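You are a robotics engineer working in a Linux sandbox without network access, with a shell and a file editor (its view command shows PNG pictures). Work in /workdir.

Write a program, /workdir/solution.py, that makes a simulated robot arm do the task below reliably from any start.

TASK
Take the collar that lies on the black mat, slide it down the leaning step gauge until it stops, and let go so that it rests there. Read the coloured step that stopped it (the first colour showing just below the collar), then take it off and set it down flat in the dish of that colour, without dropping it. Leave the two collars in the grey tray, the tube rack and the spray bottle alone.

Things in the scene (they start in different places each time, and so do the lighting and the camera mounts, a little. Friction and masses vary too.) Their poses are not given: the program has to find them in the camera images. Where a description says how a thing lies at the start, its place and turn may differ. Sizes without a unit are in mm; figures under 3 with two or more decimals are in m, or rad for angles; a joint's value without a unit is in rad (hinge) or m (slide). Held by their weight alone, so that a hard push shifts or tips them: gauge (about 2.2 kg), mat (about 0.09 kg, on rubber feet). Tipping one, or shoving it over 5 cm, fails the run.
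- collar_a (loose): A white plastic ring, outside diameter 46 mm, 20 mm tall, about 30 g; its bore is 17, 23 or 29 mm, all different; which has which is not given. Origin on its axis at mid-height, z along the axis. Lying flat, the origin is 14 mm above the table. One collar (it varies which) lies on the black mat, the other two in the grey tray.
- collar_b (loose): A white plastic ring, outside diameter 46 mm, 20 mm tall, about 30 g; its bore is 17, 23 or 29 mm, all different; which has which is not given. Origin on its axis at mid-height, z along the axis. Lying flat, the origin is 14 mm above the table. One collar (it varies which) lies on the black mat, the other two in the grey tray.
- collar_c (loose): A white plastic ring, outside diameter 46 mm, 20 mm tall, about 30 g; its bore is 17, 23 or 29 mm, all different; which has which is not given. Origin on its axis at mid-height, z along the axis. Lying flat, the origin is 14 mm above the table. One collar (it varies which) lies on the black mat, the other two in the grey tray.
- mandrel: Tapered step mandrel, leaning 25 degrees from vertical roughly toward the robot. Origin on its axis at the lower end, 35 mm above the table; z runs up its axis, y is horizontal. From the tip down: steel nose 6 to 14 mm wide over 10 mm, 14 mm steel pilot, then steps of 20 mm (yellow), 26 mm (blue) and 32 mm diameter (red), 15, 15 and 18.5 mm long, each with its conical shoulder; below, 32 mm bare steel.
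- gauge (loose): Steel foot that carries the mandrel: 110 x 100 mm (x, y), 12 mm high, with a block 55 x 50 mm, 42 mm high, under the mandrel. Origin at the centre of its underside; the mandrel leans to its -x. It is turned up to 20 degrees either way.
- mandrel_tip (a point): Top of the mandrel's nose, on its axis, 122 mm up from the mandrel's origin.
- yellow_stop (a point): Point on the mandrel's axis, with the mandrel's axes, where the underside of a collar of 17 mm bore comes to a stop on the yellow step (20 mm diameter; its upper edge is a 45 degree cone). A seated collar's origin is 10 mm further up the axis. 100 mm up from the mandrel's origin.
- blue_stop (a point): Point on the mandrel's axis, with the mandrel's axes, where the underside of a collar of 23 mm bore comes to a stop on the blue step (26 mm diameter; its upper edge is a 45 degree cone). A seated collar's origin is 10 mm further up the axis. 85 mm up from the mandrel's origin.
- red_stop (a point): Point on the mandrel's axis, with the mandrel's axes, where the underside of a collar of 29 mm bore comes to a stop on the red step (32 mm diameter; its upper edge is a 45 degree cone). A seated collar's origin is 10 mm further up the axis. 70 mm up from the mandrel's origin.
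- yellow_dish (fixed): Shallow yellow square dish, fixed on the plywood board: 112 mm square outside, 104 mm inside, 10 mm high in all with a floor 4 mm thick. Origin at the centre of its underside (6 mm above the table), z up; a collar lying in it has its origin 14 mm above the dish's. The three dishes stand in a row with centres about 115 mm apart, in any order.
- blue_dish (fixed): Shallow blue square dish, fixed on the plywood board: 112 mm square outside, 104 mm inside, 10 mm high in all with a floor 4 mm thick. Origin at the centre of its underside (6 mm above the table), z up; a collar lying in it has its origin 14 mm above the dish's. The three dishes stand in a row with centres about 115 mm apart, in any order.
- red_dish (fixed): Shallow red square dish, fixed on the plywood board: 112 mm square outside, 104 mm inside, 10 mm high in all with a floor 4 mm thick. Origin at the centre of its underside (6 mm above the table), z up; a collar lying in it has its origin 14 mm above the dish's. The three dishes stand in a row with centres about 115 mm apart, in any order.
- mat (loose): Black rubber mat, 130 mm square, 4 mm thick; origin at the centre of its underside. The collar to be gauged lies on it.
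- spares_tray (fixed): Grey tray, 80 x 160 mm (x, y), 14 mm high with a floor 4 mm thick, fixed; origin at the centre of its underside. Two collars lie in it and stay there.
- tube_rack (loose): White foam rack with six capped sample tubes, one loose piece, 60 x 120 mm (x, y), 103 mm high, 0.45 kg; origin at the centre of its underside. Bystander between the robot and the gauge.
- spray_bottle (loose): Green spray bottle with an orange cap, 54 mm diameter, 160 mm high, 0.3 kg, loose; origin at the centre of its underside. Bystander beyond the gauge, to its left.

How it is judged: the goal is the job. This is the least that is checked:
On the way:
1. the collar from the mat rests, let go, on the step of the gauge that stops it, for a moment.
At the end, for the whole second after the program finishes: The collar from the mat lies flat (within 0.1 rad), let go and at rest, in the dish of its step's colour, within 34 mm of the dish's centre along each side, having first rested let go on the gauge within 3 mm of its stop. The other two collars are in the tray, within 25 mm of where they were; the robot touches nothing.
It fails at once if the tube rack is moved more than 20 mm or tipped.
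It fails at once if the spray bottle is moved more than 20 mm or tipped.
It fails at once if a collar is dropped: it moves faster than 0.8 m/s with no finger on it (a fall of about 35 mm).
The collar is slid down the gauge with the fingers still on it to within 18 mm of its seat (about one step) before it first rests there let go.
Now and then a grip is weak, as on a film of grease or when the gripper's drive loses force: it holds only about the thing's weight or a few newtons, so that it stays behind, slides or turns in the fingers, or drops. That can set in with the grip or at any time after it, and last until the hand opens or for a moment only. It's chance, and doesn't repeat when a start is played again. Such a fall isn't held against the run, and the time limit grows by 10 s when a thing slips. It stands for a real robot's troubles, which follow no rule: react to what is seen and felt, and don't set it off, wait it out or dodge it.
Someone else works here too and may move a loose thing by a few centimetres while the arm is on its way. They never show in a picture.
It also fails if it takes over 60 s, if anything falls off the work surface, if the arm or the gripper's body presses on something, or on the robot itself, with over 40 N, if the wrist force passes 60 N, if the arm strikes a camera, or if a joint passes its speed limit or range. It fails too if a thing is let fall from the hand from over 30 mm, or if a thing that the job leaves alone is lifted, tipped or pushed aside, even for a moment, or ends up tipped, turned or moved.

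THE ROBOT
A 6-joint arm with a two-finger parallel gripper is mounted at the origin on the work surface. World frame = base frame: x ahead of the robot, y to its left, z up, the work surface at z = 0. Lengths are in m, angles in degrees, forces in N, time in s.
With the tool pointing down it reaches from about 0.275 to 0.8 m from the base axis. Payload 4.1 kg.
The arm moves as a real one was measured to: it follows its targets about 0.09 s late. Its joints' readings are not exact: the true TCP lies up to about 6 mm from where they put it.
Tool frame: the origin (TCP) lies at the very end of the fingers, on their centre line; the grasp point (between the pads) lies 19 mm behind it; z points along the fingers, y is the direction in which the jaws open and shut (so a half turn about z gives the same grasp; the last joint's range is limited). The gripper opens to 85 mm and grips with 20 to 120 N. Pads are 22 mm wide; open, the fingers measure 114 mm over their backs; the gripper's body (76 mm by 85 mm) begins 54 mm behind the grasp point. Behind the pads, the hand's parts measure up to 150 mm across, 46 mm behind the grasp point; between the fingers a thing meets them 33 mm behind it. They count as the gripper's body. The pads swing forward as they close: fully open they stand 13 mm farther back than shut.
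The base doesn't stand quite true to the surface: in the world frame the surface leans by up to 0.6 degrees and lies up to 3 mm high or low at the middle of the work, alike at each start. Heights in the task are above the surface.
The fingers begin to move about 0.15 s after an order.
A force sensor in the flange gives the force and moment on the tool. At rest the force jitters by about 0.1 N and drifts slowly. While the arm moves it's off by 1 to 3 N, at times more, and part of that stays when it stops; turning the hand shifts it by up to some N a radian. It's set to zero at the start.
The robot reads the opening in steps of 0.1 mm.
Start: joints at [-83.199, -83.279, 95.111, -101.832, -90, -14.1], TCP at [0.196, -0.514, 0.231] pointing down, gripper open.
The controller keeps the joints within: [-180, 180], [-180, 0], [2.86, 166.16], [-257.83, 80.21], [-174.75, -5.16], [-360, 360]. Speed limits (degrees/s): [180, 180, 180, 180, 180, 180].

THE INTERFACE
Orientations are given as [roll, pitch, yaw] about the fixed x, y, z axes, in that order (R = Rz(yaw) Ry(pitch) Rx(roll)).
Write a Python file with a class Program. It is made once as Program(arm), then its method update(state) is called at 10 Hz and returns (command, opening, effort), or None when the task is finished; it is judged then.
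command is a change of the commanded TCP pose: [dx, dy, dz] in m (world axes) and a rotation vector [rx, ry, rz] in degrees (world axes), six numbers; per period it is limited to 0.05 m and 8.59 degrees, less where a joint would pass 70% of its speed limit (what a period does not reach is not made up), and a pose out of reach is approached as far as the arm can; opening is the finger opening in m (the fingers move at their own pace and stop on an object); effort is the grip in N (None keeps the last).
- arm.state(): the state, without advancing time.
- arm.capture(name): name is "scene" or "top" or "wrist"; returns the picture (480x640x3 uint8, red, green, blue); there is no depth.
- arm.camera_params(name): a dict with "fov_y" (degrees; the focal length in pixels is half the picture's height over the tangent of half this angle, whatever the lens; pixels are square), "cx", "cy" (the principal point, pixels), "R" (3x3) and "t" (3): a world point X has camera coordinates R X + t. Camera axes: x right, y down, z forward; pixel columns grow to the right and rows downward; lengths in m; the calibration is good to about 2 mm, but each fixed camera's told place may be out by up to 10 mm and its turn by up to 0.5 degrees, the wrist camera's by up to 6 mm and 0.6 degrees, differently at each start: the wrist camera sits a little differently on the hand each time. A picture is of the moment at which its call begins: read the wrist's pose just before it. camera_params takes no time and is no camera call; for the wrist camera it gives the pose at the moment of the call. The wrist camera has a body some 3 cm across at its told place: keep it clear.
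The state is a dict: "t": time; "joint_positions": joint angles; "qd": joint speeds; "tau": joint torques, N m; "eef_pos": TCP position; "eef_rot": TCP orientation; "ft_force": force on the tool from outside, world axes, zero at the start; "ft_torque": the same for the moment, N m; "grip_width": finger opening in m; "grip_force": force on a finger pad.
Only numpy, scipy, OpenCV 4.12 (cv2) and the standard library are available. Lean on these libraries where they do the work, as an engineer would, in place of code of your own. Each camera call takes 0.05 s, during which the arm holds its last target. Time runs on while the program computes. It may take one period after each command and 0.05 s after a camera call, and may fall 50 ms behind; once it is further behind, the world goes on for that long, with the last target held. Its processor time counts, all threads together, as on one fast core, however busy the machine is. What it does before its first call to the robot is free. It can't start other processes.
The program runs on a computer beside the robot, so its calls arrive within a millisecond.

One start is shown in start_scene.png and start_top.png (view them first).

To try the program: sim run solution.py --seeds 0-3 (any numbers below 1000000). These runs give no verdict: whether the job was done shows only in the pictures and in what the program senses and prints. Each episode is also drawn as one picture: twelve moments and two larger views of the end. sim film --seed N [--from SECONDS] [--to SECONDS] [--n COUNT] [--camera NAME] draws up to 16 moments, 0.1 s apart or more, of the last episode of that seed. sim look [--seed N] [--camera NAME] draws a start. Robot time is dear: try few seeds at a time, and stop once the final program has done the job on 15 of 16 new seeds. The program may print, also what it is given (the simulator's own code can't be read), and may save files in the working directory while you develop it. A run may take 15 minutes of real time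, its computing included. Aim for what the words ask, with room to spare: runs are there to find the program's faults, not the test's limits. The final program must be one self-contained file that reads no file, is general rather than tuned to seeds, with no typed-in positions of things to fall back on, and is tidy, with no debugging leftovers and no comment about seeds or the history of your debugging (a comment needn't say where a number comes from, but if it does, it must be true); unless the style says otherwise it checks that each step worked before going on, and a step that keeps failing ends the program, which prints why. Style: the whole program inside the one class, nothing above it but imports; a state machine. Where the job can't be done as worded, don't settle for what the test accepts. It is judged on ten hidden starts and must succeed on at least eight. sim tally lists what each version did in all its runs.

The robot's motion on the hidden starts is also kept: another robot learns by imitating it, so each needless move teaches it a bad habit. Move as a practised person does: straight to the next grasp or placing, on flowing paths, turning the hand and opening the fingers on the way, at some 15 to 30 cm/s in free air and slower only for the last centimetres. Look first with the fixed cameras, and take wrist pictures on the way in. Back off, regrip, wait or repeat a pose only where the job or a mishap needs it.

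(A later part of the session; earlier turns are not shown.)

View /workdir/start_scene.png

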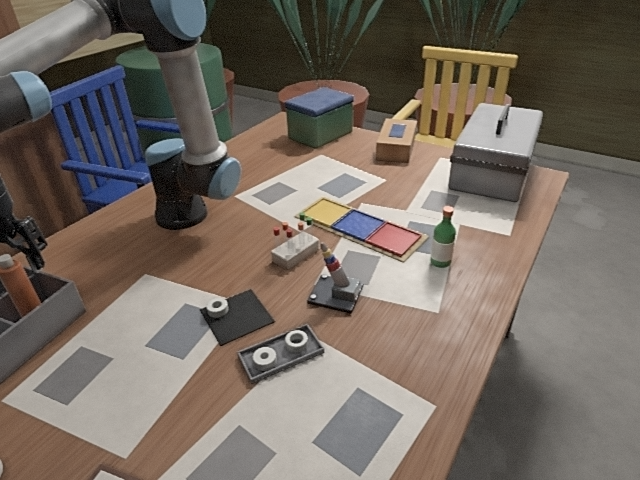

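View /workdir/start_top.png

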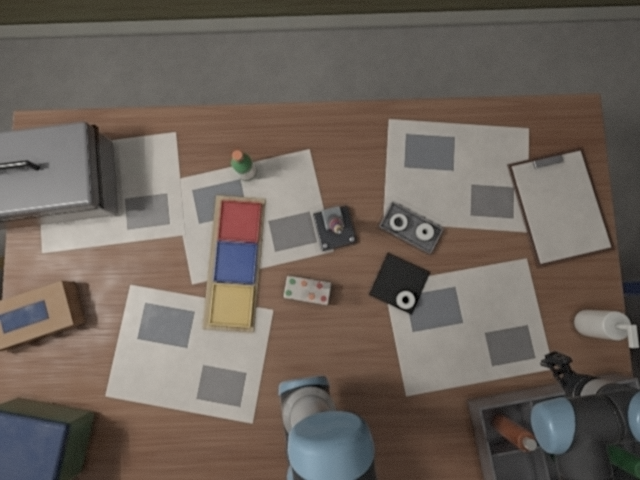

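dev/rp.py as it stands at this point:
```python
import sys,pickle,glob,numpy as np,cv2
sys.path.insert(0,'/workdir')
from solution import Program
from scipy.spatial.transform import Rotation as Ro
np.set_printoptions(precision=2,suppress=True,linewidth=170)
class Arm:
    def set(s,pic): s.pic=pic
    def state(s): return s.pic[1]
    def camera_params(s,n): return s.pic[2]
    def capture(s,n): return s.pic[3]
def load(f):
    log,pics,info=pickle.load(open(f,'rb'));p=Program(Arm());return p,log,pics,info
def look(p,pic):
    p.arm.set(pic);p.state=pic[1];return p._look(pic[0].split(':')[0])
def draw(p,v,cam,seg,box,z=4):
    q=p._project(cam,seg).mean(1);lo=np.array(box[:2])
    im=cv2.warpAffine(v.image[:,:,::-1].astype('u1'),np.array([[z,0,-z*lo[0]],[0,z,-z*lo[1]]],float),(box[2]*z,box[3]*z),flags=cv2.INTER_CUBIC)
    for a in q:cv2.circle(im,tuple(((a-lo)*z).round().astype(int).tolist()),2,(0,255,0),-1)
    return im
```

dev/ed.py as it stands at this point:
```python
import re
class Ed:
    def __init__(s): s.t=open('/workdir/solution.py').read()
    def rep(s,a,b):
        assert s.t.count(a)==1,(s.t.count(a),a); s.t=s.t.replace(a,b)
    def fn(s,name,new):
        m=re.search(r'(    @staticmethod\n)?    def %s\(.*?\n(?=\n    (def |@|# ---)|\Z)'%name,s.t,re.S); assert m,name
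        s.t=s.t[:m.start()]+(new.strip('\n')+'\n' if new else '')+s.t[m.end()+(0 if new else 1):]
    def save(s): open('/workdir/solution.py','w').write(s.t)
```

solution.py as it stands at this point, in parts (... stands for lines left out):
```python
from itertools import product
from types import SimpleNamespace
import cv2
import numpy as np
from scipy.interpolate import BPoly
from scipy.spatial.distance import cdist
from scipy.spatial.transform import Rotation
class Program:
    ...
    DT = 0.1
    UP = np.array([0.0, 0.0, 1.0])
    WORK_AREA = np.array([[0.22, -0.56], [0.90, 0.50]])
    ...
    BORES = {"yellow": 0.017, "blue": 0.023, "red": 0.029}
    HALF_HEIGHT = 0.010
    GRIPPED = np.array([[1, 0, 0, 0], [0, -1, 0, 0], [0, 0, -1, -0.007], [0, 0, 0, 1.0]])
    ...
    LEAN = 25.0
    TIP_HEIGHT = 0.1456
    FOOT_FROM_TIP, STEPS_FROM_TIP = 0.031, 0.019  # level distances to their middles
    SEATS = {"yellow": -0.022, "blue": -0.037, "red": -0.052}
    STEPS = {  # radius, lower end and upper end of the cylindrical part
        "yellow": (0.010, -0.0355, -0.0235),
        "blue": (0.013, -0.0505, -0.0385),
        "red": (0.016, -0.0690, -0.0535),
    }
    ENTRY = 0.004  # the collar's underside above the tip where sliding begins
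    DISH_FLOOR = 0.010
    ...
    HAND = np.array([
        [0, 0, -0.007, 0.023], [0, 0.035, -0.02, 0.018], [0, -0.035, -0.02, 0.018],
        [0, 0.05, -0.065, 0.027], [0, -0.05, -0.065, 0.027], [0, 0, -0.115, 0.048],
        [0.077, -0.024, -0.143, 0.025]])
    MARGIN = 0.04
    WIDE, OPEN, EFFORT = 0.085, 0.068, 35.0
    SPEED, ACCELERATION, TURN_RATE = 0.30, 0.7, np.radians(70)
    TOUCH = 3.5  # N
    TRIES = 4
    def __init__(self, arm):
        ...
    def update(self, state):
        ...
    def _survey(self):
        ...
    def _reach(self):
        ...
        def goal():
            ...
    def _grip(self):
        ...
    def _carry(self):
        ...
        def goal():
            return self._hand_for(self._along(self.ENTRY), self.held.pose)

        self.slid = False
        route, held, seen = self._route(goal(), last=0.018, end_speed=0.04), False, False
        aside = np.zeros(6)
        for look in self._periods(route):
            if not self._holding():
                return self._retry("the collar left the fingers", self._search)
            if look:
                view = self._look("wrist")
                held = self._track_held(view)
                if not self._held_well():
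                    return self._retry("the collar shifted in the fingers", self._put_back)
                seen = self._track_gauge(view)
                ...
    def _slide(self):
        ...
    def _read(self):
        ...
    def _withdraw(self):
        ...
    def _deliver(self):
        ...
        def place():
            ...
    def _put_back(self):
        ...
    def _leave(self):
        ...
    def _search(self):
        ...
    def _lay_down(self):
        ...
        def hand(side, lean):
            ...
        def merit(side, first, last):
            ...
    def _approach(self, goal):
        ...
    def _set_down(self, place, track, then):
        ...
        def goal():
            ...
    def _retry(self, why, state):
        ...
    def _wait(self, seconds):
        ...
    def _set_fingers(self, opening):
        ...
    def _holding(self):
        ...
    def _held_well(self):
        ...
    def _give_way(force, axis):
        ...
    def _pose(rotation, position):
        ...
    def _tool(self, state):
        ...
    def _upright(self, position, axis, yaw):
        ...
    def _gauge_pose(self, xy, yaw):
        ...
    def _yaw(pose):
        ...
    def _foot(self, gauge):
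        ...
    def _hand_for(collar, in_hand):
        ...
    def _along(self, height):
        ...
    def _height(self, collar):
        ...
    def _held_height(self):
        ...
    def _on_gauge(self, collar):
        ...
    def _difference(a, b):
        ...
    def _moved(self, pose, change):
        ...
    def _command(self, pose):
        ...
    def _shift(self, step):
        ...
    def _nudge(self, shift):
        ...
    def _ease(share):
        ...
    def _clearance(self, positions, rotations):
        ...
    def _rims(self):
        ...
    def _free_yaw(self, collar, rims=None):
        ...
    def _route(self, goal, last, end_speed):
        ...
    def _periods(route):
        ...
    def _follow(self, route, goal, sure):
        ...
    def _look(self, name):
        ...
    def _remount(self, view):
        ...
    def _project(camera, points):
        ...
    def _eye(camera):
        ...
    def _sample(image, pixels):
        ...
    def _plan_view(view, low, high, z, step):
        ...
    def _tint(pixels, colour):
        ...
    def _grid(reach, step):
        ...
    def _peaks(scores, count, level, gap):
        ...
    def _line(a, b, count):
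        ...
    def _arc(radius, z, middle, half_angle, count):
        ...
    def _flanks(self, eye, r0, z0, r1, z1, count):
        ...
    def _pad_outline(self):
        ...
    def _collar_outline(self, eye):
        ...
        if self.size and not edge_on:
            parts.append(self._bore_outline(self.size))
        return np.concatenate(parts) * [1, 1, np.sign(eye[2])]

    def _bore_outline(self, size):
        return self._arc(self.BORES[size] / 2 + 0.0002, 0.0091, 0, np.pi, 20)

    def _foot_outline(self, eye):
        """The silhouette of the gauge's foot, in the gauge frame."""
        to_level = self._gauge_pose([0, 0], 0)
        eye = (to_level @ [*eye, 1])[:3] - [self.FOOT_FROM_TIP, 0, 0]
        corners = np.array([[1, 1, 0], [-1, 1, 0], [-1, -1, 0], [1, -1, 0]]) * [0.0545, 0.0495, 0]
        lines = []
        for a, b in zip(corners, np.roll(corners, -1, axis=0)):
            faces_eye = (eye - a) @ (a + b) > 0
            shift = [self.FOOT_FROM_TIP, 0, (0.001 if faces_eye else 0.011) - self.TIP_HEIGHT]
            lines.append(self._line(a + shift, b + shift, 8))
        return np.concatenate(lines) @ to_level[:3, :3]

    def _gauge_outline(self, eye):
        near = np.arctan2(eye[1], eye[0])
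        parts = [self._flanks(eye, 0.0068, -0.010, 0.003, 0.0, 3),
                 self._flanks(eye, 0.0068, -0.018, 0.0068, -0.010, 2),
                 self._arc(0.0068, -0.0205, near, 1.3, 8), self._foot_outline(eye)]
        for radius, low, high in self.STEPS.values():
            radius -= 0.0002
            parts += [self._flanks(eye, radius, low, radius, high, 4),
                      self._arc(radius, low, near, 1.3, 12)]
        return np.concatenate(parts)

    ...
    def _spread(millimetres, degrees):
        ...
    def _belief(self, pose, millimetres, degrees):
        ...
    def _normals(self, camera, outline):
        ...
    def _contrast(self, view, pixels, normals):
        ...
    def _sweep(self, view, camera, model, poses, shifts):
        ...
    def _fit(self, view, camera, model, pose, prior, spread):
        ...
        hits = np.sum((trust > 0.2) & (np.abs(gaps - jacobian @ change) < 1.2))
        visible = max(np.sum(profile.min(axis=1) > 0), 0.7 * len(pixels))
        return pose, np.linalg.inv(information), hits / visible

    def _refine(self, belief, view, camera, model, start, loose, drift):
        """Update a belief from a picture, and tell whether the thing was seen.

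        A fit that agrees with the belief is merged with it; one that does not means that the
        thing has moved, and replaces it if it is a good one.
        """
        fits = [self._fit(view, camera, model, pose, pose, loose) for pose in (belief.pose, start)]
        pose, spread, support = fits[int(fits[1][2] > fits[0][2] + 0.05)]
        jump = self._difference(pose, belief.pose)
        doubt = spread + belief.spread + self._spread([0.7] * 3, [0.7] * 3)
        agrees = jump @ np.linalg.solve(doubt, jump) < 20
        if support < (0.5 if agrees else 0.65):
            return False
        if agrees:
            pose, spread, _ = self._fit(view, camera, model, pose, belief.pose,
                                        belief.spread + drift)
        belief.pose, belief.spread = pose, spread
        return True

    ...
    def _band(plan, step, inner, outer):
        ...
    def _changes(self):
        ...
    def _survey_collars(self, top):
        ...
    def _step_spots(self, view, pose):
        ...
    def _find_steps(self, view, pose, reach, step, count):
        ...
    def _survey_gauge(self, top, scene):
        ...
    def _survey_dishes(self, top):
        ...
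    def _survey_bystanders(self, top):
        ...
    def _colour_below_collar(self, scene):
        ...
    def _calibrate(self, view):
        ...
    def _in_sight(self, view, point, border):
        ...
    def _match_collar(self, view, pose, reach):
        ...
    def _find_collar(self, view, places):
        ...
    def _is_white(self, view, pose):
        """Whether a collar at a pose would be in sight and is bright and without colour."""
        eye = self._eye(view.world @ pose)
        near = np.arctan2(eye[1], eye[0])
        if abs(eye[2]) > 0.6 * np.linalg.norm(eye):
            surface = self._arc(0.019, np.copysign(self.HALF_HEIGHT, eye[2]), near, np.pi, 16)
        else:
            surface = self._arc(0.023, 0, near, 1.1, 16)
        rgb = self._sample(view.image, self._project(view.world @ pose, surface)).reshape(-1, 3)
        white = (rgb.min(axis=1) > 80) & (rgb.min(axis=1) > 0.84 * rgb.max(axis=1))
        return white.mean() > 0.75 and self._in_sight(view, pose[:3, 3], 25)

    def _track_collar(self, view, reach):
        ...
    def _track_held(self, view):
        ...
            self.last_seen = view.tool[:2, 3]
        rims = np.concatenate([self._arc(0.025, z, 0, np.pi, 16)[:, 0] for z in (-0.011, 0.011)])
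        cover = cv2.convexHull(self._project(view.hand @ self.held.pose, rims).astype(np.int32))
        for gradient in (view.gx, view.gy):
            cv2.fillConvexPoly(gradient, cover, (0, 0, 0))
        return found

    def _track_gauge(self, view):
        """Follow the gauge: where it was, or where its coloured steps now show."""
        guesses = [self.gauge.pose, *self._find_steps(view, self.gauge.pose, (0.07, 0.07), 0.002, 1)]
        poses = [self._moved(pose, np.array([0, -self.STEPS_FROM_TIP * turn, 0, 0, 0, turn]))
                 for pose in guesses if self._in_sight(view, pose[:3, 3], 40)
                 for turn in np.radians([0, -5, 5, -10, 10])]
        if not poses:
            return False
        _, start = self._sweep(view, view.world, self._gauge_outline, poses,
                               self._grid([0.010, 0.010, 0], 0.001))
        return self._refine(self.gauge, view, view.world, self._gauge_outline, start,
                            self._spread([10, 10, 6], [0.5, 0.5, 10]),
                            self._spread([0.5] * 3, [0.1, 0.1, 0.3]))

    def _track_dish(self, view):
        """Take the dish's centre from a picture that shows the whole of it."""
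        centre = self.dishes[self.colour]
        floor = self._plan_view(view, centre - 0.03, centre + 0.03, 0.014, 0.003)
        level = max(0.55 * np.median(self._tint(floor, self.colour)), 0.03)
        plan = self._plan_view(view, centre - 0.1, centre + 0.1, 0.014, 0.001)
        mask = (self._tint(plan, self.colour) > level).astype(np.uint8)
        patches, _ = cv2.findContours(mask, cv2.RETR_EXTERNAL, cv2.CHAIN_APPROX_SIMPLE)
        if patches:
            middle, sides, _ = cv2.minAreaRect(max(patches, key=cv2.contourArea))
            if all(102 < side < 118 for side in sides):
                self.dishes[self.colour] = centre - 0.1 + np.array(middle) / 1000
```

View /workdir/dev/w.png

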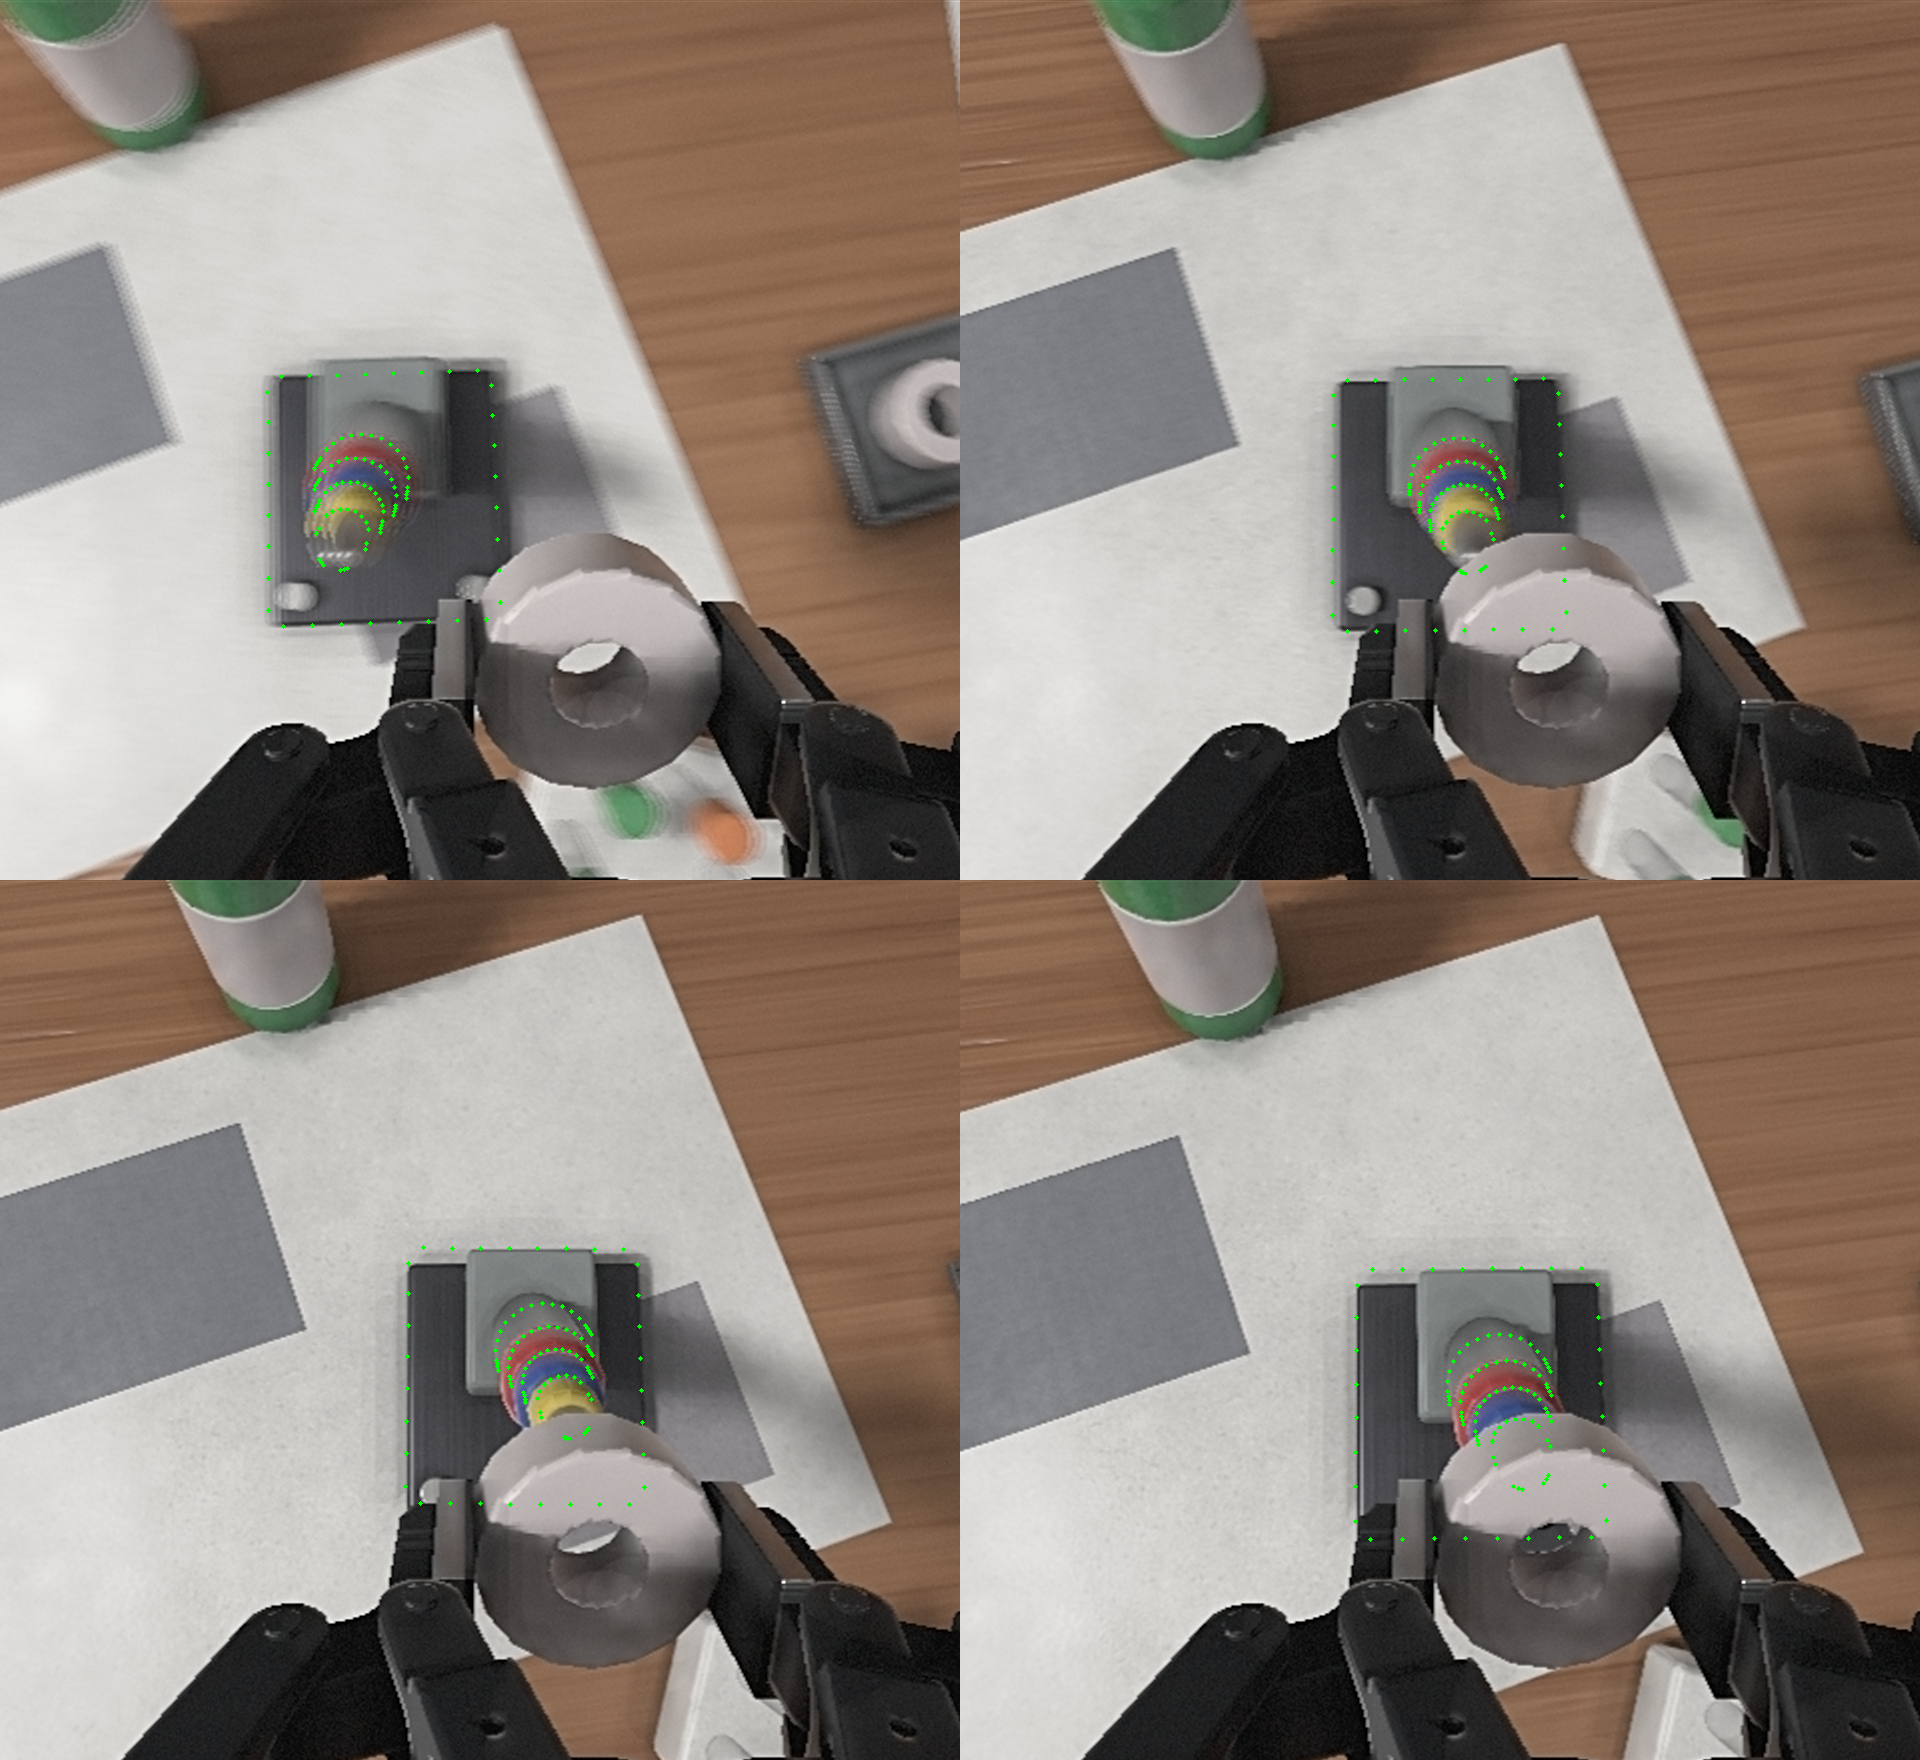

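```bash
cd /workdir/dev && cat > t16.py <<'E'
from rp import *
import os; os.chdir('/workdir')
acc={}
xs=np.arange(-0.006,0.0061,0.0005)
for f in sorted(glob.glob('data/r_*.pkl')):
    p,log,pics,info=load(f)
    if 'txt' not in info: continue
    p.size=info['size'];p.mount=info['mount']
    for pic in pics:
        if pic[0]!='wrist:_carry': continue
        t=pic[1]['t']
        L=[l for l in info['txt'] if 'gauge True' in l and abs(float(l.split()[0])-t)<0.02]
        if not L or eval(L[0][L[0].index('['):L[0].index(']')+1])[-1]<0.72: continue
        v=look(p,pic);G=[l[4] for l in log if l[0]['t']>=t-0.01][0]
        R=p._gauge_pose([0,0],0)[:3,:3]
        def prof(a,b,d):
            out=[]
            for x in xs:
                sh=np.array([0.031,0,0.0415-0.1456])+np.array(d)*x
                seg=p._line(np.array(a)+sh,np.array(b)+sh,8)@R
                px,n=p._normals(v.world@G,seg);c=p._contrast(v,px[:,None],n);out.append((c/(c+.5)).mean())
            return out
        acc.setdefault('far',[]).append(prof([.0475,-.02,0],[.0475,.02,0],[1,0,0]))
        acc.setdefault('near',[]).append(prof([-.0075,.017,0],[-.0075,.024,0],[1,0,0]))
        acc.setdefault('left',[]).append(prof([0,.025,0],[.04,.025,0],[0,1,0]))
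        acc.setdefault('right',[]).append(prof([0,-.025,0],[.04,-.025,0],[0,-1,0]))
print(xs*1e3)
for k,a in acc.items(): print(k,len(a),np.mean(a,0)); print(np.percentile(xs[np.argmax(a,1)]*1e3,[10,25,50,75,90]))
E
python3 t16.py; ls ../data/r_*.pkl | wc -l
```

```text
[-6.  -5.5 -5.  -4.5 -4.  -3.5 -3.  -2.5 -2.  -1.5 -1.  -0.5  0.   0.5  1.   1.5  2.   2.5  3.   3.5  4.   4.5  5.   5.5  6. ]
far 87 [0.07 0.07 0.06 0.06 0.06 0.06 0.06 0.07 0.08 0.08 0.09 0.09 0.09 0.1  0.1  0.15 0.27 0.38 0.44 0.47 0.57 0.62 0.63 0.59 0.49]
[3.5 4.  4.5 5.  5.5]
near 87 [0.15 0.16 0.16 0.17 0.2  0.23 0.26 0.29 0.31 0.31 0.32 0.31 0.31 0.32 0.38 0.45 0.5  0.52 0.52 0.49 0.47 0.47 0.5  0.52 0.53]
[-2.4   2.    3.    5.75  6.  ]
left 87 [0.2  0.21 0.23 0.26 0.33 0.4  0.44 0.42 0.34 0.41 0.62 0.72 0.75 0.74 0.68 0.53 0.32 0.27 0.3  0.31 0.29 0.27 0.24 0.22 0.19]
[-0.5  0.   0.   0.5  0.7]
right 87 [0.28 0.29 0.28 0.26 0.25 0.27 0.34 0.41 0.45 0.46 0.51 0.59 0.64 0.66 0.63 0.51 0.36 0.27 0.26 0.28 0.29 0.28 0.26 0.22 0.19]
[0.  0.  0.5 1.  2.6]
26
```

```bash
cd /workdir/dev && cat > t17.py <<'E'
from rp import *
import os,time; os.chdir('/workdir')
import re
for f in sorted(glob.glob('data/r_*.pkl')):
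    p,log,pics,info=load(f);p.size=info['size'];p.mount=info['mount']
    top,sc=look(p,pics[0]),look(p,pics[1]);p._survey_collars(top);p._survey_gauge(top,sc)
    sup=[];orig=p._fit
    def fit(*a):
        r=orig(*a);sup.append(r[2]);return r
    p._fit=fit;out=[];prev=None;tm=0
    for pic in pics:
        if pic[0]=='wrist:_carry':
            if prev!='wrist:_carry': p.held=p._belief(p.GRIPPED.copy(),[1.5,.5,1.5],[1,2,1])
            t=time.time();v=look(p,pic);a=p._track_held(v);n=len(sup);g0=p.gauge.pose[:3,3];b=p._track_gauge(v);tm=max(tm,time.time()-t)
            if len(sup)>n: out.append('%s%d(%.0f)'%('' if b else 'x',100*sup[-1],np.linalg.norm(p.gauge.pose[:3,3]-g0)*1e3))
        prev=pic[0]
        if pic[0]=='wrist:_read':
            p.collar=p._belief(p._along(p.SEATS[p.size]),[2,2,2],[4,4,1]);ok=p._track_collar(look(p,pic),0.01)
            print(f[7:16],p.size[0],ok,(np.linalg.inv(p.gauge.pose)@p.collar.pose)[:3,3]*1e3-[0,0,10+p.SEATS[p.size]*1e3],' '.join(out),round(tm,3));break
E
python3 t17.py
python3 - <<'E'
from ed import Ed
e=Ed()
e.fn('_foot_outline','''
    def _from_foot(self, points):
        """Points given from the middle of the foot's underside, in the gauge frame."""
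        lean = self._gauge_pose([0, 0], 0)[:3, :3]
        return (points + [self.FOOT_FROM_TIP, 0, -self.TIP_HEIGHT]) @ lean

    def _foot_outline(self, eye):
        """The silhouette of the gauge's foot."""
        eye = (self._gauge_pose([0, 0], 0) @ [*eye, 1])[:3] - [self.FOOT_FROM_TIP, 0, 0]
        corners = np.array([[1, 1, 0], [-1, 1, 0], [-1, -1, 0], [1, -1, 0]]) * [0.0545, 0.0495, 0]
        return self._from_foot(np.concatenate([
            self._line(a, b, 8) + self.UP * (0.001 if (eye - a) @ (a + b) > 0 else 0.011)
            for a, b in zip(corners, np.roll(corners, -1, axis=0))]))
''')
e.rep('''        near = np.arctan2(eye[1], eye[0])
        parts = [self._flanks(eye, 0.0068, -0.010, 0.003, 0.0, 3),
''','''        near = np.arctan2(eye[1], eye[0])
        block = np.array([[0, 25, 41.5], [52.5, 25, 41.5], [52.5, -25, 41.5], [0, -25, 41.5]]) / 1000
        parts = [self._from_foot(self._line(a, b, 6)) for a, b in zip(block, block[1:])]
        parts += [self._flanks(eye, 0.0068, -0.010, 0.003, 0.0, 3),
''')
e.rep('''                 self._flanks(eye, 0.0068, -0.018, 0.0068, -0.010, 2),
                 self._arc(0.0068, -0.0205''','''                  self._flanks(eye, 0.0068, -0.018, 0.0068, -0.010, 2),
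                  self._arc(0.0068, -0.0205''')
e.fn('_track_gauge','''
    def _track_gauge(self, view):
        """Follow the gauge: where it was, or where its coloured steps now show.

        The steps' edges look alike, so only matches that put the red step on red are tried.
        """
        moved = self._find_steps(view, self.gauge.pose, (0.07, 0.07), 0.002, 1)
        shifts, matches = self._grid([0.010, 0.010, 0], 0.001), []
        for guess in (self.gauge.pose, *moved):
            spots = self._project(view.world, self._step_spots(view, guess)["red"] + shifts)
            red = self._tint(self._sample(view.image, spots[None])[0], "red")
            if self._in_sight(view, guess[:3, 3], 40) and red.max() > 0.03:
                poses = [self._moved(guess, np.array([0, -self.STEPS_FROM_TIP, 0, 0, 0, 1]) * turn)
                         for turn in np.radians([0, -5, 5, -10, 10])]
                matches.append(self._sweep(view, view.world, self._gauge_outline, poses,
                                           shifts[red > 0.5 * red.max()]))
        if not matches:
            return False
        _, start = max(matches, key=lambda match: match[0])
        return self._refine(self.gauge, view, view.world, self._gauge_outline, start,
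                            self._spread([10, 10, 6], [0.5, 0.5, 10]),
                            self._spread([0.5] * 3, [0.1, 0.1, 0.3]))
''')
e.save()
E
echo; python3 t17.py
```

```text
0001_5558 y True [-2.61 -0.33  3.79] 57(8) 53(4) 67(10) 66(1) 61(1) 0.035
0017_5883 r True [-0.22  0.05  1.54] 75(24) 82(0) 84(0) 92(0) 84(0) 74(0) 0.034
0091_5584 b True [-0.61  0.09  0.19] 85(4) 80(0) 0.032
0101_5531 y True [-1.04  0.03  0.6 ] 79(10) 79(2) 84(20) 87(0) 0.034
0183_5273 b True [-1.06 -0.33 -0.48] 59(10) 62(2) 85(1) 0.035
0189_5391 b True [-2.16  0.03  0.05] 59(13) x64(0) 80(4) 86(1) 96(1) 70(0) 75(1) 92(1) 81(1) 0.034
0209_5493 r True [-1.21 -0.5  -0.8 ] 67(13) 61(1) 76(2) 87(1) 0.034
0226_5659 b True [-0.09  0.27  1.02] x40(0) 79(35) 75(1) 85(1) 75(1) 77(1) 75(0) 74(0) 0.035
0235_5712 b True [0.45 0.07 3.59] 51(5) x58(0) 72(6) 72(2) 81(0) 0.038
0279_5359 r True [-1.31 -0.16  1.16] 83(15) 72(1) 83(1) 79(0) 98(0) 87(0) 79(0) 0.039
0293_5604 y True [-1.26  0.31  1.04] 82(6) 86(1) 80(0) 71(0) 0.034
0305_5717 b True [ 0.08 -0.01  0.28] 88(8) 84(1) 0.034
0310_5769 y True [-2.49 -0.15 -2.6 ] 66(9) 67(4) x38(0) x24(0) x27(0) x25(0) x27(0) x26(0) 93(21) 80(1) 80(0) 0.033
0332_5363 y True [-0.68  0.07  1.94] 87(10) 82(2) 72(1) 77(0) 70(0) 0.034
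0345_5404 b True [-0.98 -0.09 -0.18] 68(12) 71(20) 64(2) 60(4) 71(1) 84(0) 72(0) 72(0) 0.035
0375_5567 r True [-7.2  -0.43  4.56] 83(31) 77(1) 71(8) 0.032
0376_5598 y True [0.03 0.06 2.55] 77(10) 76(1) 70(1) 80(1) 0.034
0408_5477 r True [-1.04  0.31  1.47] 78(45) 77(2) 82(1) 80(0) 0.036
0435_5590 b True [-0.48  0.01  0.48] 81(8) 84(3) 88(1) 0.04
0442_5508 r True [-1.16  0.07  1.37] 82(6) 84(1) 70(0) 0.037
0514_5557 r True [-1.05 -0.34  0.13] 74(14) 77(1) 84(15) 84(0) 0.036
0531_5557 y True [-0.75  0.04  0.3 ] 86(9) 86(1) 75(0) 0.037
0554_5351 b True [ 0.17 -0.33  1.12] 79(41) 82(2) 75(0) 0.036
0576_5487 y True [-0.63  0.07  0.76] 78(13) 80(1) 74(0) 0.036
0620_5698 b True [-0.66  0.01  0.4 ] 86(9) 84(1) 0.037
0623_5639 r True [-0.49 -0.2   0.99] 79(37) 77(1) 84(0) 77(0) 0.036

0001_5558 y True [ 4.04  1.01 -3.13] 57(8) 59(3) 72(2) 73(1) 61(0) 0.032
0017_5883 r True [-0.29  0.02  1.35] 76(24) 85(1) 89(0) 92(0) 88(0) 81(0) 0.029
0091_5584 b True [0.59 1.35 2.11] 72(4) 63(3) 0.029
0101_5531 y True [-0.94  0.02  1.11] 78(10) 74(2) 84(20) 86(0) 0.031
0183_5273 b True [-0.81 -0.18  0.57] 67(13) 57(3) 67(2) 0.03
0189_5391 b True [-2.09  0.04  0.22] 63(15) x64(0) 85(2) 88(1) 95(1) 66(1) 76(1) 93(1) 90(1) 0.031
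0209_5493 r True [-1.07 -0.38 -0.5 ] 53(16) x61(0) 81(6) 86(1) 0.031
0226_5659 b True [0.14 0.17 1.43] 78(35) 80(1) 80(1) 81(0) 78(1) 80(1) 75(0) 83(0) 0.031
0235_5712 b True [0.63 0.05 3.81] x49(0) 57(11) 75(1) 69(1) 79(0) 0.031
0279_5359 r True [-1.32 -0.16  1.11] 81(15) 78(1) 87(1) 86(0) 98(0) 89(0) 86(0) 0.03
0293_5604 y True [-1.28  0.24  0.96] 80(6) 87(1) 83(0) 77(0) 0.03
0305_5717 b True [ 0.34 -0.14  0.96] 79(8) 78(1) 0.03
0310_5769 y True [-2.01  0.01 -1.25] 64(10) 75(1) 91(22) 87(1) 81(0) 0.03
0332_5363 y True [-0.83  0.04  1.59] 85(11) 85(2) 74(1) 77(0) 78(0) 0.031
0345_5404 b True [-0.33  0.03  1.62] 57(9) x64(0) 78(19) x48(0) 74(2) 83(0) 80(1) 79(0) 0.029
0375_5567 r True [-0.26 -0.02  2.31] 78(30) 79(2) 73(0) 0.029
0376_5598 y True [-0.06 -0.32  2.56] 81(13) 76(1) 78(2) 88(1) 0.03
0408_5477 r True [-1.14  0.3   1.23] 75(45) 80(2) 83(1) 85(0) 0.032
0435_5590 b True [-0.52 -0.04  0.34] 75(8) 81(2) 90(1) 0.032
0442_5508 r True [-1.14  0.06  1.42] 82(7) 85(1) 79(0) 0.031
0514_5557 r True [-1.04 -0.36  0.11] 71(14) 82(1) 86(15) 88(0) 0.029
0531_5557 y True [-0.71  0.06  0.79] 80(9) 85(1) 80(0) 0.031
0554_5351 b True [ 0.07 -0.32  1.2 ] 75(41) 85(2) 84(0) 0.03
0576_5487 y True [-0.52  0.07  1.16] 74(13) 85(1) 81(0) 0.031
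0620_5698 b True [-0.5  -0.02  0.79] 78(10) 83(1) 0.027
0623_5639 r True [-0.5  -0.22  1.3 ] 76(38) 79(2) 85(0) 91(0) 0.028
```

```bash
cd /workdir/dev && cat > t18.py <<'E'
from rp import *
import os,time; os.chdir('/workdir')
ims=[]
for k in sys.argv[1:]:
    p,log,pics,info=load('data/r_%s.pkl'%k);p.size=info['size'];p.mount=info['mount']
    top,sc=look(p,pics[0]),look(p,pics[1]);p._survey_collars(top);p._survey_gauge(top,sc)
    sup=[];orig=p._fit
    def fit(*a):
        r=orig(*a);sup.append((round(float(r[2]),2),r[0][:3,3]*1e3));return r
    p._fit=fit;prev=None;mine=[]
    for pic in pics:
        if pic[0]=='wrist:_carry':
            if prev!='wrist:_carry': p.held=p._belief(p.GRIPPED.copy(),[1.5,.5,1.5],[1,2,1])
            v=look(p,pic);a=p._track_held(v);n=len(sup);b=p._track_gauge(v)
            if len(sup)>n:
                print(k,b,*sup[n:]);cam=v.world@p.gauge.pose
                q=p._project(cam,np.array([0,0,-.07]))
                mine.append(draw(p,v,cam,p._gauge_outline(p._eye(cam)),(int(q[0])-80,int(q[1])-80,160,160),4))
        prev=pic[0]
    mine=(mine+[mine[0]*0]*3)[:3];ims.append(np.hstack(mine))
cv2.imwrite('dev/w.png',np.vstack(ims))
E
python3 t18.py 0091_5584 0183_5273 0235_5712
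```

View /workdir/dev/w.png

```text
0091_5584 True (0.72, array([596.08,  60.7 , 142.66])) (0.64, array([596.69,  66.43, 141.59])) (0.73, array([596.21,  60.51, 142.63]))
0091_5584 True (0.63, array([597.37,  60.38, 142.38])) (0.83, array([598.94,  62.53, 140.8 ])) (0.63, array([597.93,  61.6 , 141.02]))
0183_5273 True (0.22, array([523.98, -91.46, 145.23])) (0.65, array([535.49, -87.44, 140.99])) (0.68, array([535.58, -87.09, 140.74]))
0183_5273 True (0.66, array([537.34, -89.56, 140.75])) (0.67, array([537.  , -89.85, 140.98])) (0.57, array([536.38, -89.39, 142.49]))
0183_5273 True (0.45, array([537.  , -90.03, 141.04])) (0.87, array([537.33, -91.47, 140.74])) (0.67, array([536.75, -91.17, 143.05]))
0235_5712 False (0.48, array([592.52, -42.9 , 140.63])) (0.49, array([591.93, -36.13, 141.59]))
0235_5712 True (0.4, array([592.14, -44.16, 138.51])) (0.59, array([592.97, -36.71, 138.83])) (0.57, array([593.11, -36.7 , 138.89]))
0235_5712 True (0.78, array([591.62, -37.04, 139.34])) (0.78, array([591.61, -37.04, 139.37])) (0.75, array([591.87, -37.04, 138.95]))
0235_5712 True (0.81, array([593.58, -37.56, 138.34])) (0.81, array([593.45, -37.43, 139.62])) (0.7, array([592.95, -37.33, 138.97]))
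0235_5712 True (0.82, array([593.03, -37.73, 138.22])) (0.82, array([593.03, -37.73, 138.22])) (0.79, array([592.86, -37.58, 138.76]))
```

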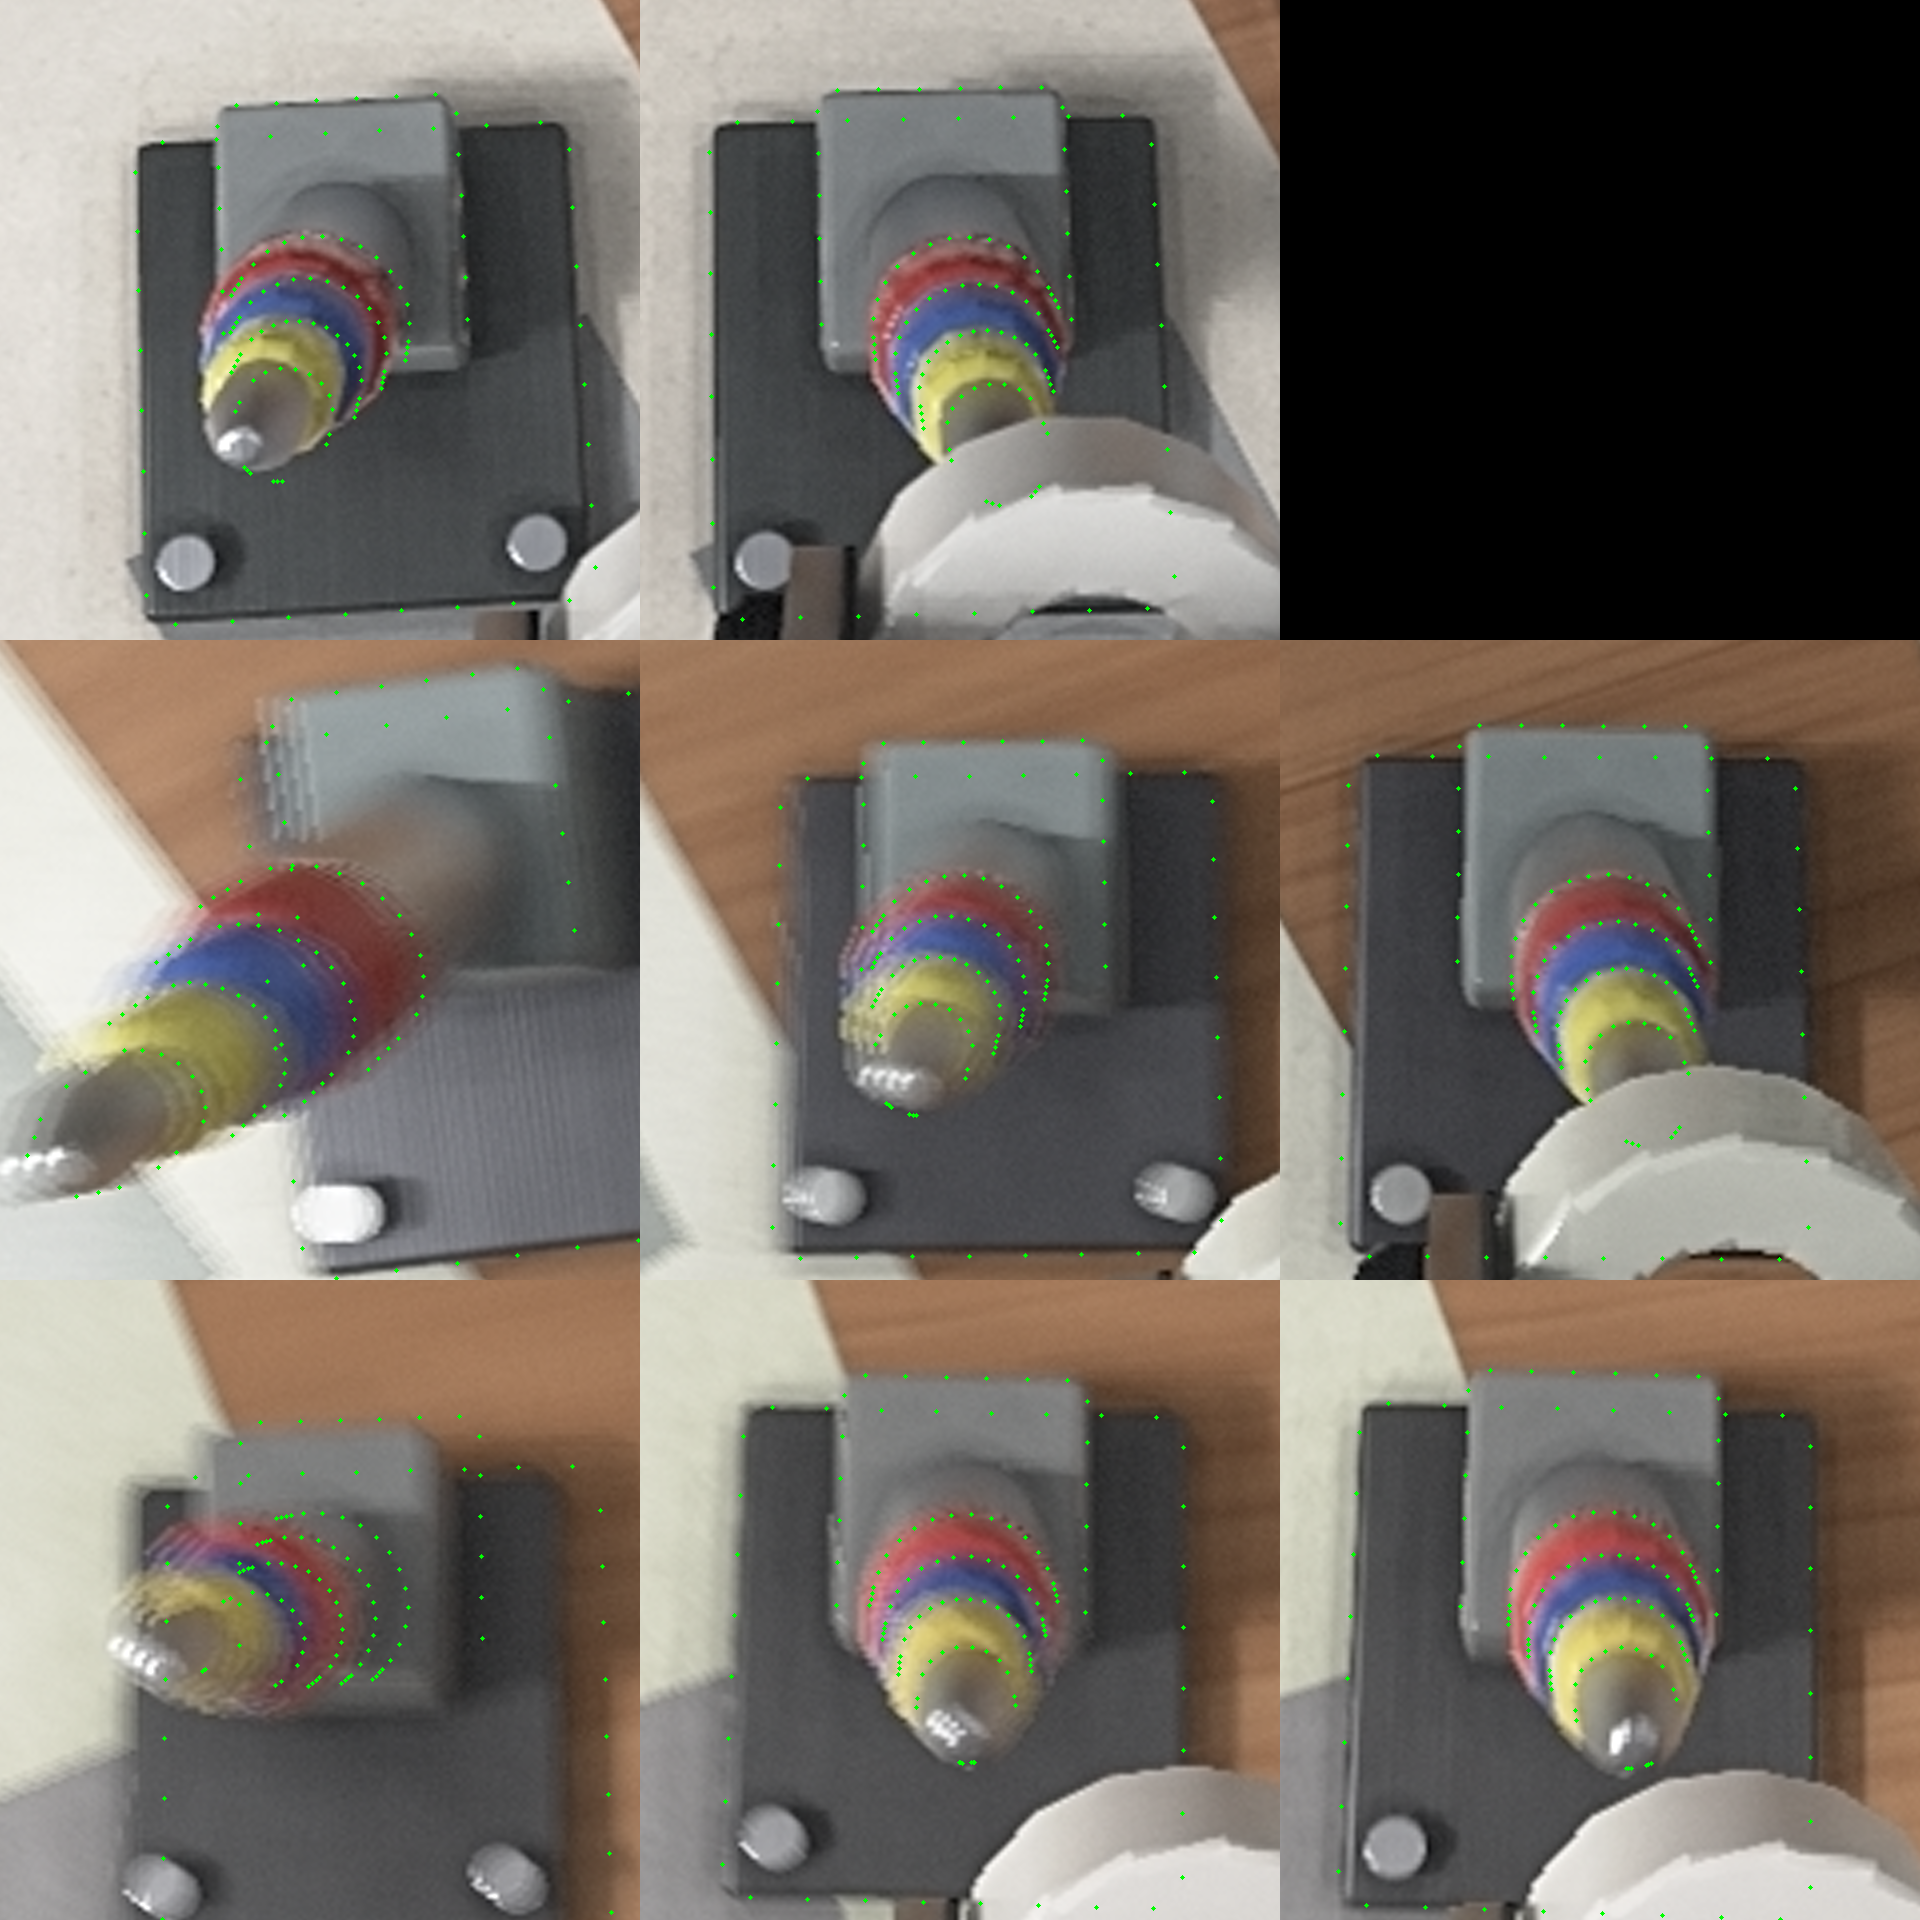

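```bash
cd /workdir/dev && python3 - <<'E'
from ed import Ed
e=Ed()
e.rep('''            pose, spread, _ = self._fit(view, camera, model, pose, belief.pose,
                                        belief.spread + drift)
''','''            merged = self._fit(view, camera, model, pose, belief.pose, belief.spread + drift)
            if merged[2] > support - 0.1:
                pose, spread, _ = merged
''')
e.rep('''        A fit that agrees with the belief is merged with it; one that does not means that the
        thing has moved, and replaces it if it is a good one.
''','''        A fit that agrees with the belief is merged with it, unless that spoils the fit; one
        that does not means that the thing has moved, and replaces it if it is a good one.
''')
e.save()
E
python3 t17.py; cd ..; cat dev/t9.py; PYTHONPATH=dev python3 dev/t9.py
```

```text
0001_5558 y True [ 4.04  1.01 -3.13] 57(8) 59(3) 72(2) 73(1) 61(0) 0.031
0017_5883 r True [-0.28  0.02  1.35] 76(24) 85(1) 88(0) 92(0) 88(0) 81(0) 0.028
0091_5584 b True [0.06 0.44 2.56] 72(4) 63(4) 0.027
0101_5531 y True [-0.94  0.02  1.11] 78(10) 74(2) 84(20) 86(0) 0.028
0183_5273 b True [-0.5   0.09  2.69] 67(13) 57(3) 67(3) 0.027
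0189_5391 b True [-2.09  0.04  0.22] 63(15) x64(0) 85(2) 88(1) 95(1) 66(1) 76(1) 93(1) 90(1) 0.028
0209_5493 r True [-1.07 -0.38 -0.5 ] 53(16) x61(0) 81(6) 86(1) 0.03
0226_5659 b True [0.14 0.17 1.43] 78(35) 80(1) 80(1) 81(0) 78(1) 80(1) 75(0) 83(0) 0.032
0235_5712 b True [0.51 0.13 4.08] x49(0) 57(11) 75(1) 69(2) 83(1) 0.03
0279_5359 r True [-1.32 -0.16  1.11] 81(15) 78(1) 87(1) 84(0) 98(0) 90(0) 86(0) 0.031
0293_5604 y True [-1.28  0.24  0.96] 80(6) 87(1) 83(0) 77(0) 0.031
0305_5717 b True [ 0.34 -0.14  0.96] 79(8) 78(1) 0.03
0310_5769 y True [-2.01  0.01 -1.25] 64(10) 75(1) 91(22) 87(1) 81(0) 0.03
0332_5363 y True [-0.83  0.04  1.59] 85(11) 85(2) 74(1) 77(0) 78(0) 0.03
0345_5404 b True [-0.33  0.03  1.62] 57(9) x64(0) 77(19) x47(0) 74(2) 83(0) 80(1) 79(0) 0.03
0375_5567 r True [-0.25 -0.03  2.31] 78(30) 79(2) 74(0) 0.03
0376_5598 y True [-0.06 -0.32  2.56] 81(13) 76(1) 78(2) 88(1) 0.03
0408_5477 r True [-1.14  0.3   1.23] 75(45) 80(2) 83(1) 85(0) 0.029
0435_5590 b True [-0.52 -0.04  0.34] 75(8) 81(2) 90(1) 0.032
0442_5508 r True [-1.14  0.06  1.42] 82(7) 85(1) 79(0) 0.032
0514_5557 r True [-1.04 -0.36  0.11] 71(14) 82(1) 86(15) 88(0) 0.03
0531_5557 y True [-0.71  0.09  0.8 ] 80(9) 85(1) 80(0) 0.031
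0554_5351 b True [ 0.07 -0.32  1.2 ] 75(41) 85(2) 84(0) 0.029
0576_5487 y True [-0.52  0.07  1.16] 74(13) 85(1) 81(0) 0.029
0620_5698 b True [-0.5  -0.02  0.79] 78(10) 83(1) 0.029
0623_5639 r True [-0.51 -0.19  1.28] 76(38) 79(2) 85(0) 89(0) 0.029
from rp import *
ims=[]
for f in sorted(glob.glob('data/r_*.pkl')):
    p,log,pics,info=load(f);p.size=info['size']
    F=np.array([np.linalg.norm(l[0]['ft_force']) for l in log]);pk={}
    for l,x in zip(log,F):pk[l[2]]=max(pk.get(l[2],0),round(x))
    print(f,p.size,pk,'zmax',max(l[1][2,3] for l in log if l[2]=='_carry').round(3),max(l[1][2,3] for l in log if l[2]=='_deliver').round(3))
    pic=[q for q in pics if q[0]=='scene:_read'][0];v=look(p,pic);p.gauge=p._belief([l[4] for l in log if l[2]=='_read'][0],[1]*3,[1]*3)
    sp=p._step_spots(v,p.gauge.pose);C=p._along(p.SEATS[p.size]);c,a=C[:3,3],C[:3,2];t=np.cross(a,np.cross(p._eye(v.world)-c,a));sp['white']=c+.023*t/np.linalg.norm(t)
    px={n:p._project(v.world,s) for n,s in sp.items()};w=p._grid([12,12,0],1.)[None,:,:2];red=p._tint(v.image,'red')
    r=p._sample(cv2.blur(red,(5,5))-cv2.blur(red,(19,19)),px['red']+w)[0];pa=w[0,r>.8*r.max()].mean(0)+p._grid([2,2,0],1.)[:,:2]
    S={n:p._sample(v.image,(q+pa)[None])[0] for n,q in px.items()};yb=lambda s:((s[:,0]+s[:,1])/2-s[:,2])/(s.sum(1)+30)
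    wh=np.median(S['white'],0);w0=np.median(yb(S['white']))
    print('    red %.2f'%r.max(),'old',[round(float(np.percentile(p._tint(S[n]*wh.mean()/wh,n),80)),3) for n in('blue','yellow')],'new %.3f %.3f'%(np.percentile(w0-yb(S['blue']),80),np.percentile(yb(S['yellow'])-w0,80)),wh)
    top=look(p,pics[0]);pl=p._plan_view(top,np.array([.3,-.15]),np.array([.9,.25]),.1,.002)
    g=np.clip(p._tint(pl,'green')*2000+60,0,255);rr=np.clip(p._tint(pl,'red')*1000+30,0,255)
    ims.append(np.vstack([pl[:,:,::-1],np.dstack([g*0,g,rr])]).astype('u1'))
cv2.imwrite('dev/w.png',np.vstack([np.hstack(ims[:6]),np.hstack(ims[6:12])]))
Traceback (most recent call last):
  File "/workdir/dev/t9.py", line 1, in <module>
    from rp import *
  File "/workdir/dev/rp.py", line 1, in <module>
    import sys,pickle,glob,numpy as np,cv2
ModuleNotFoundError: No module named 'cv2'
```

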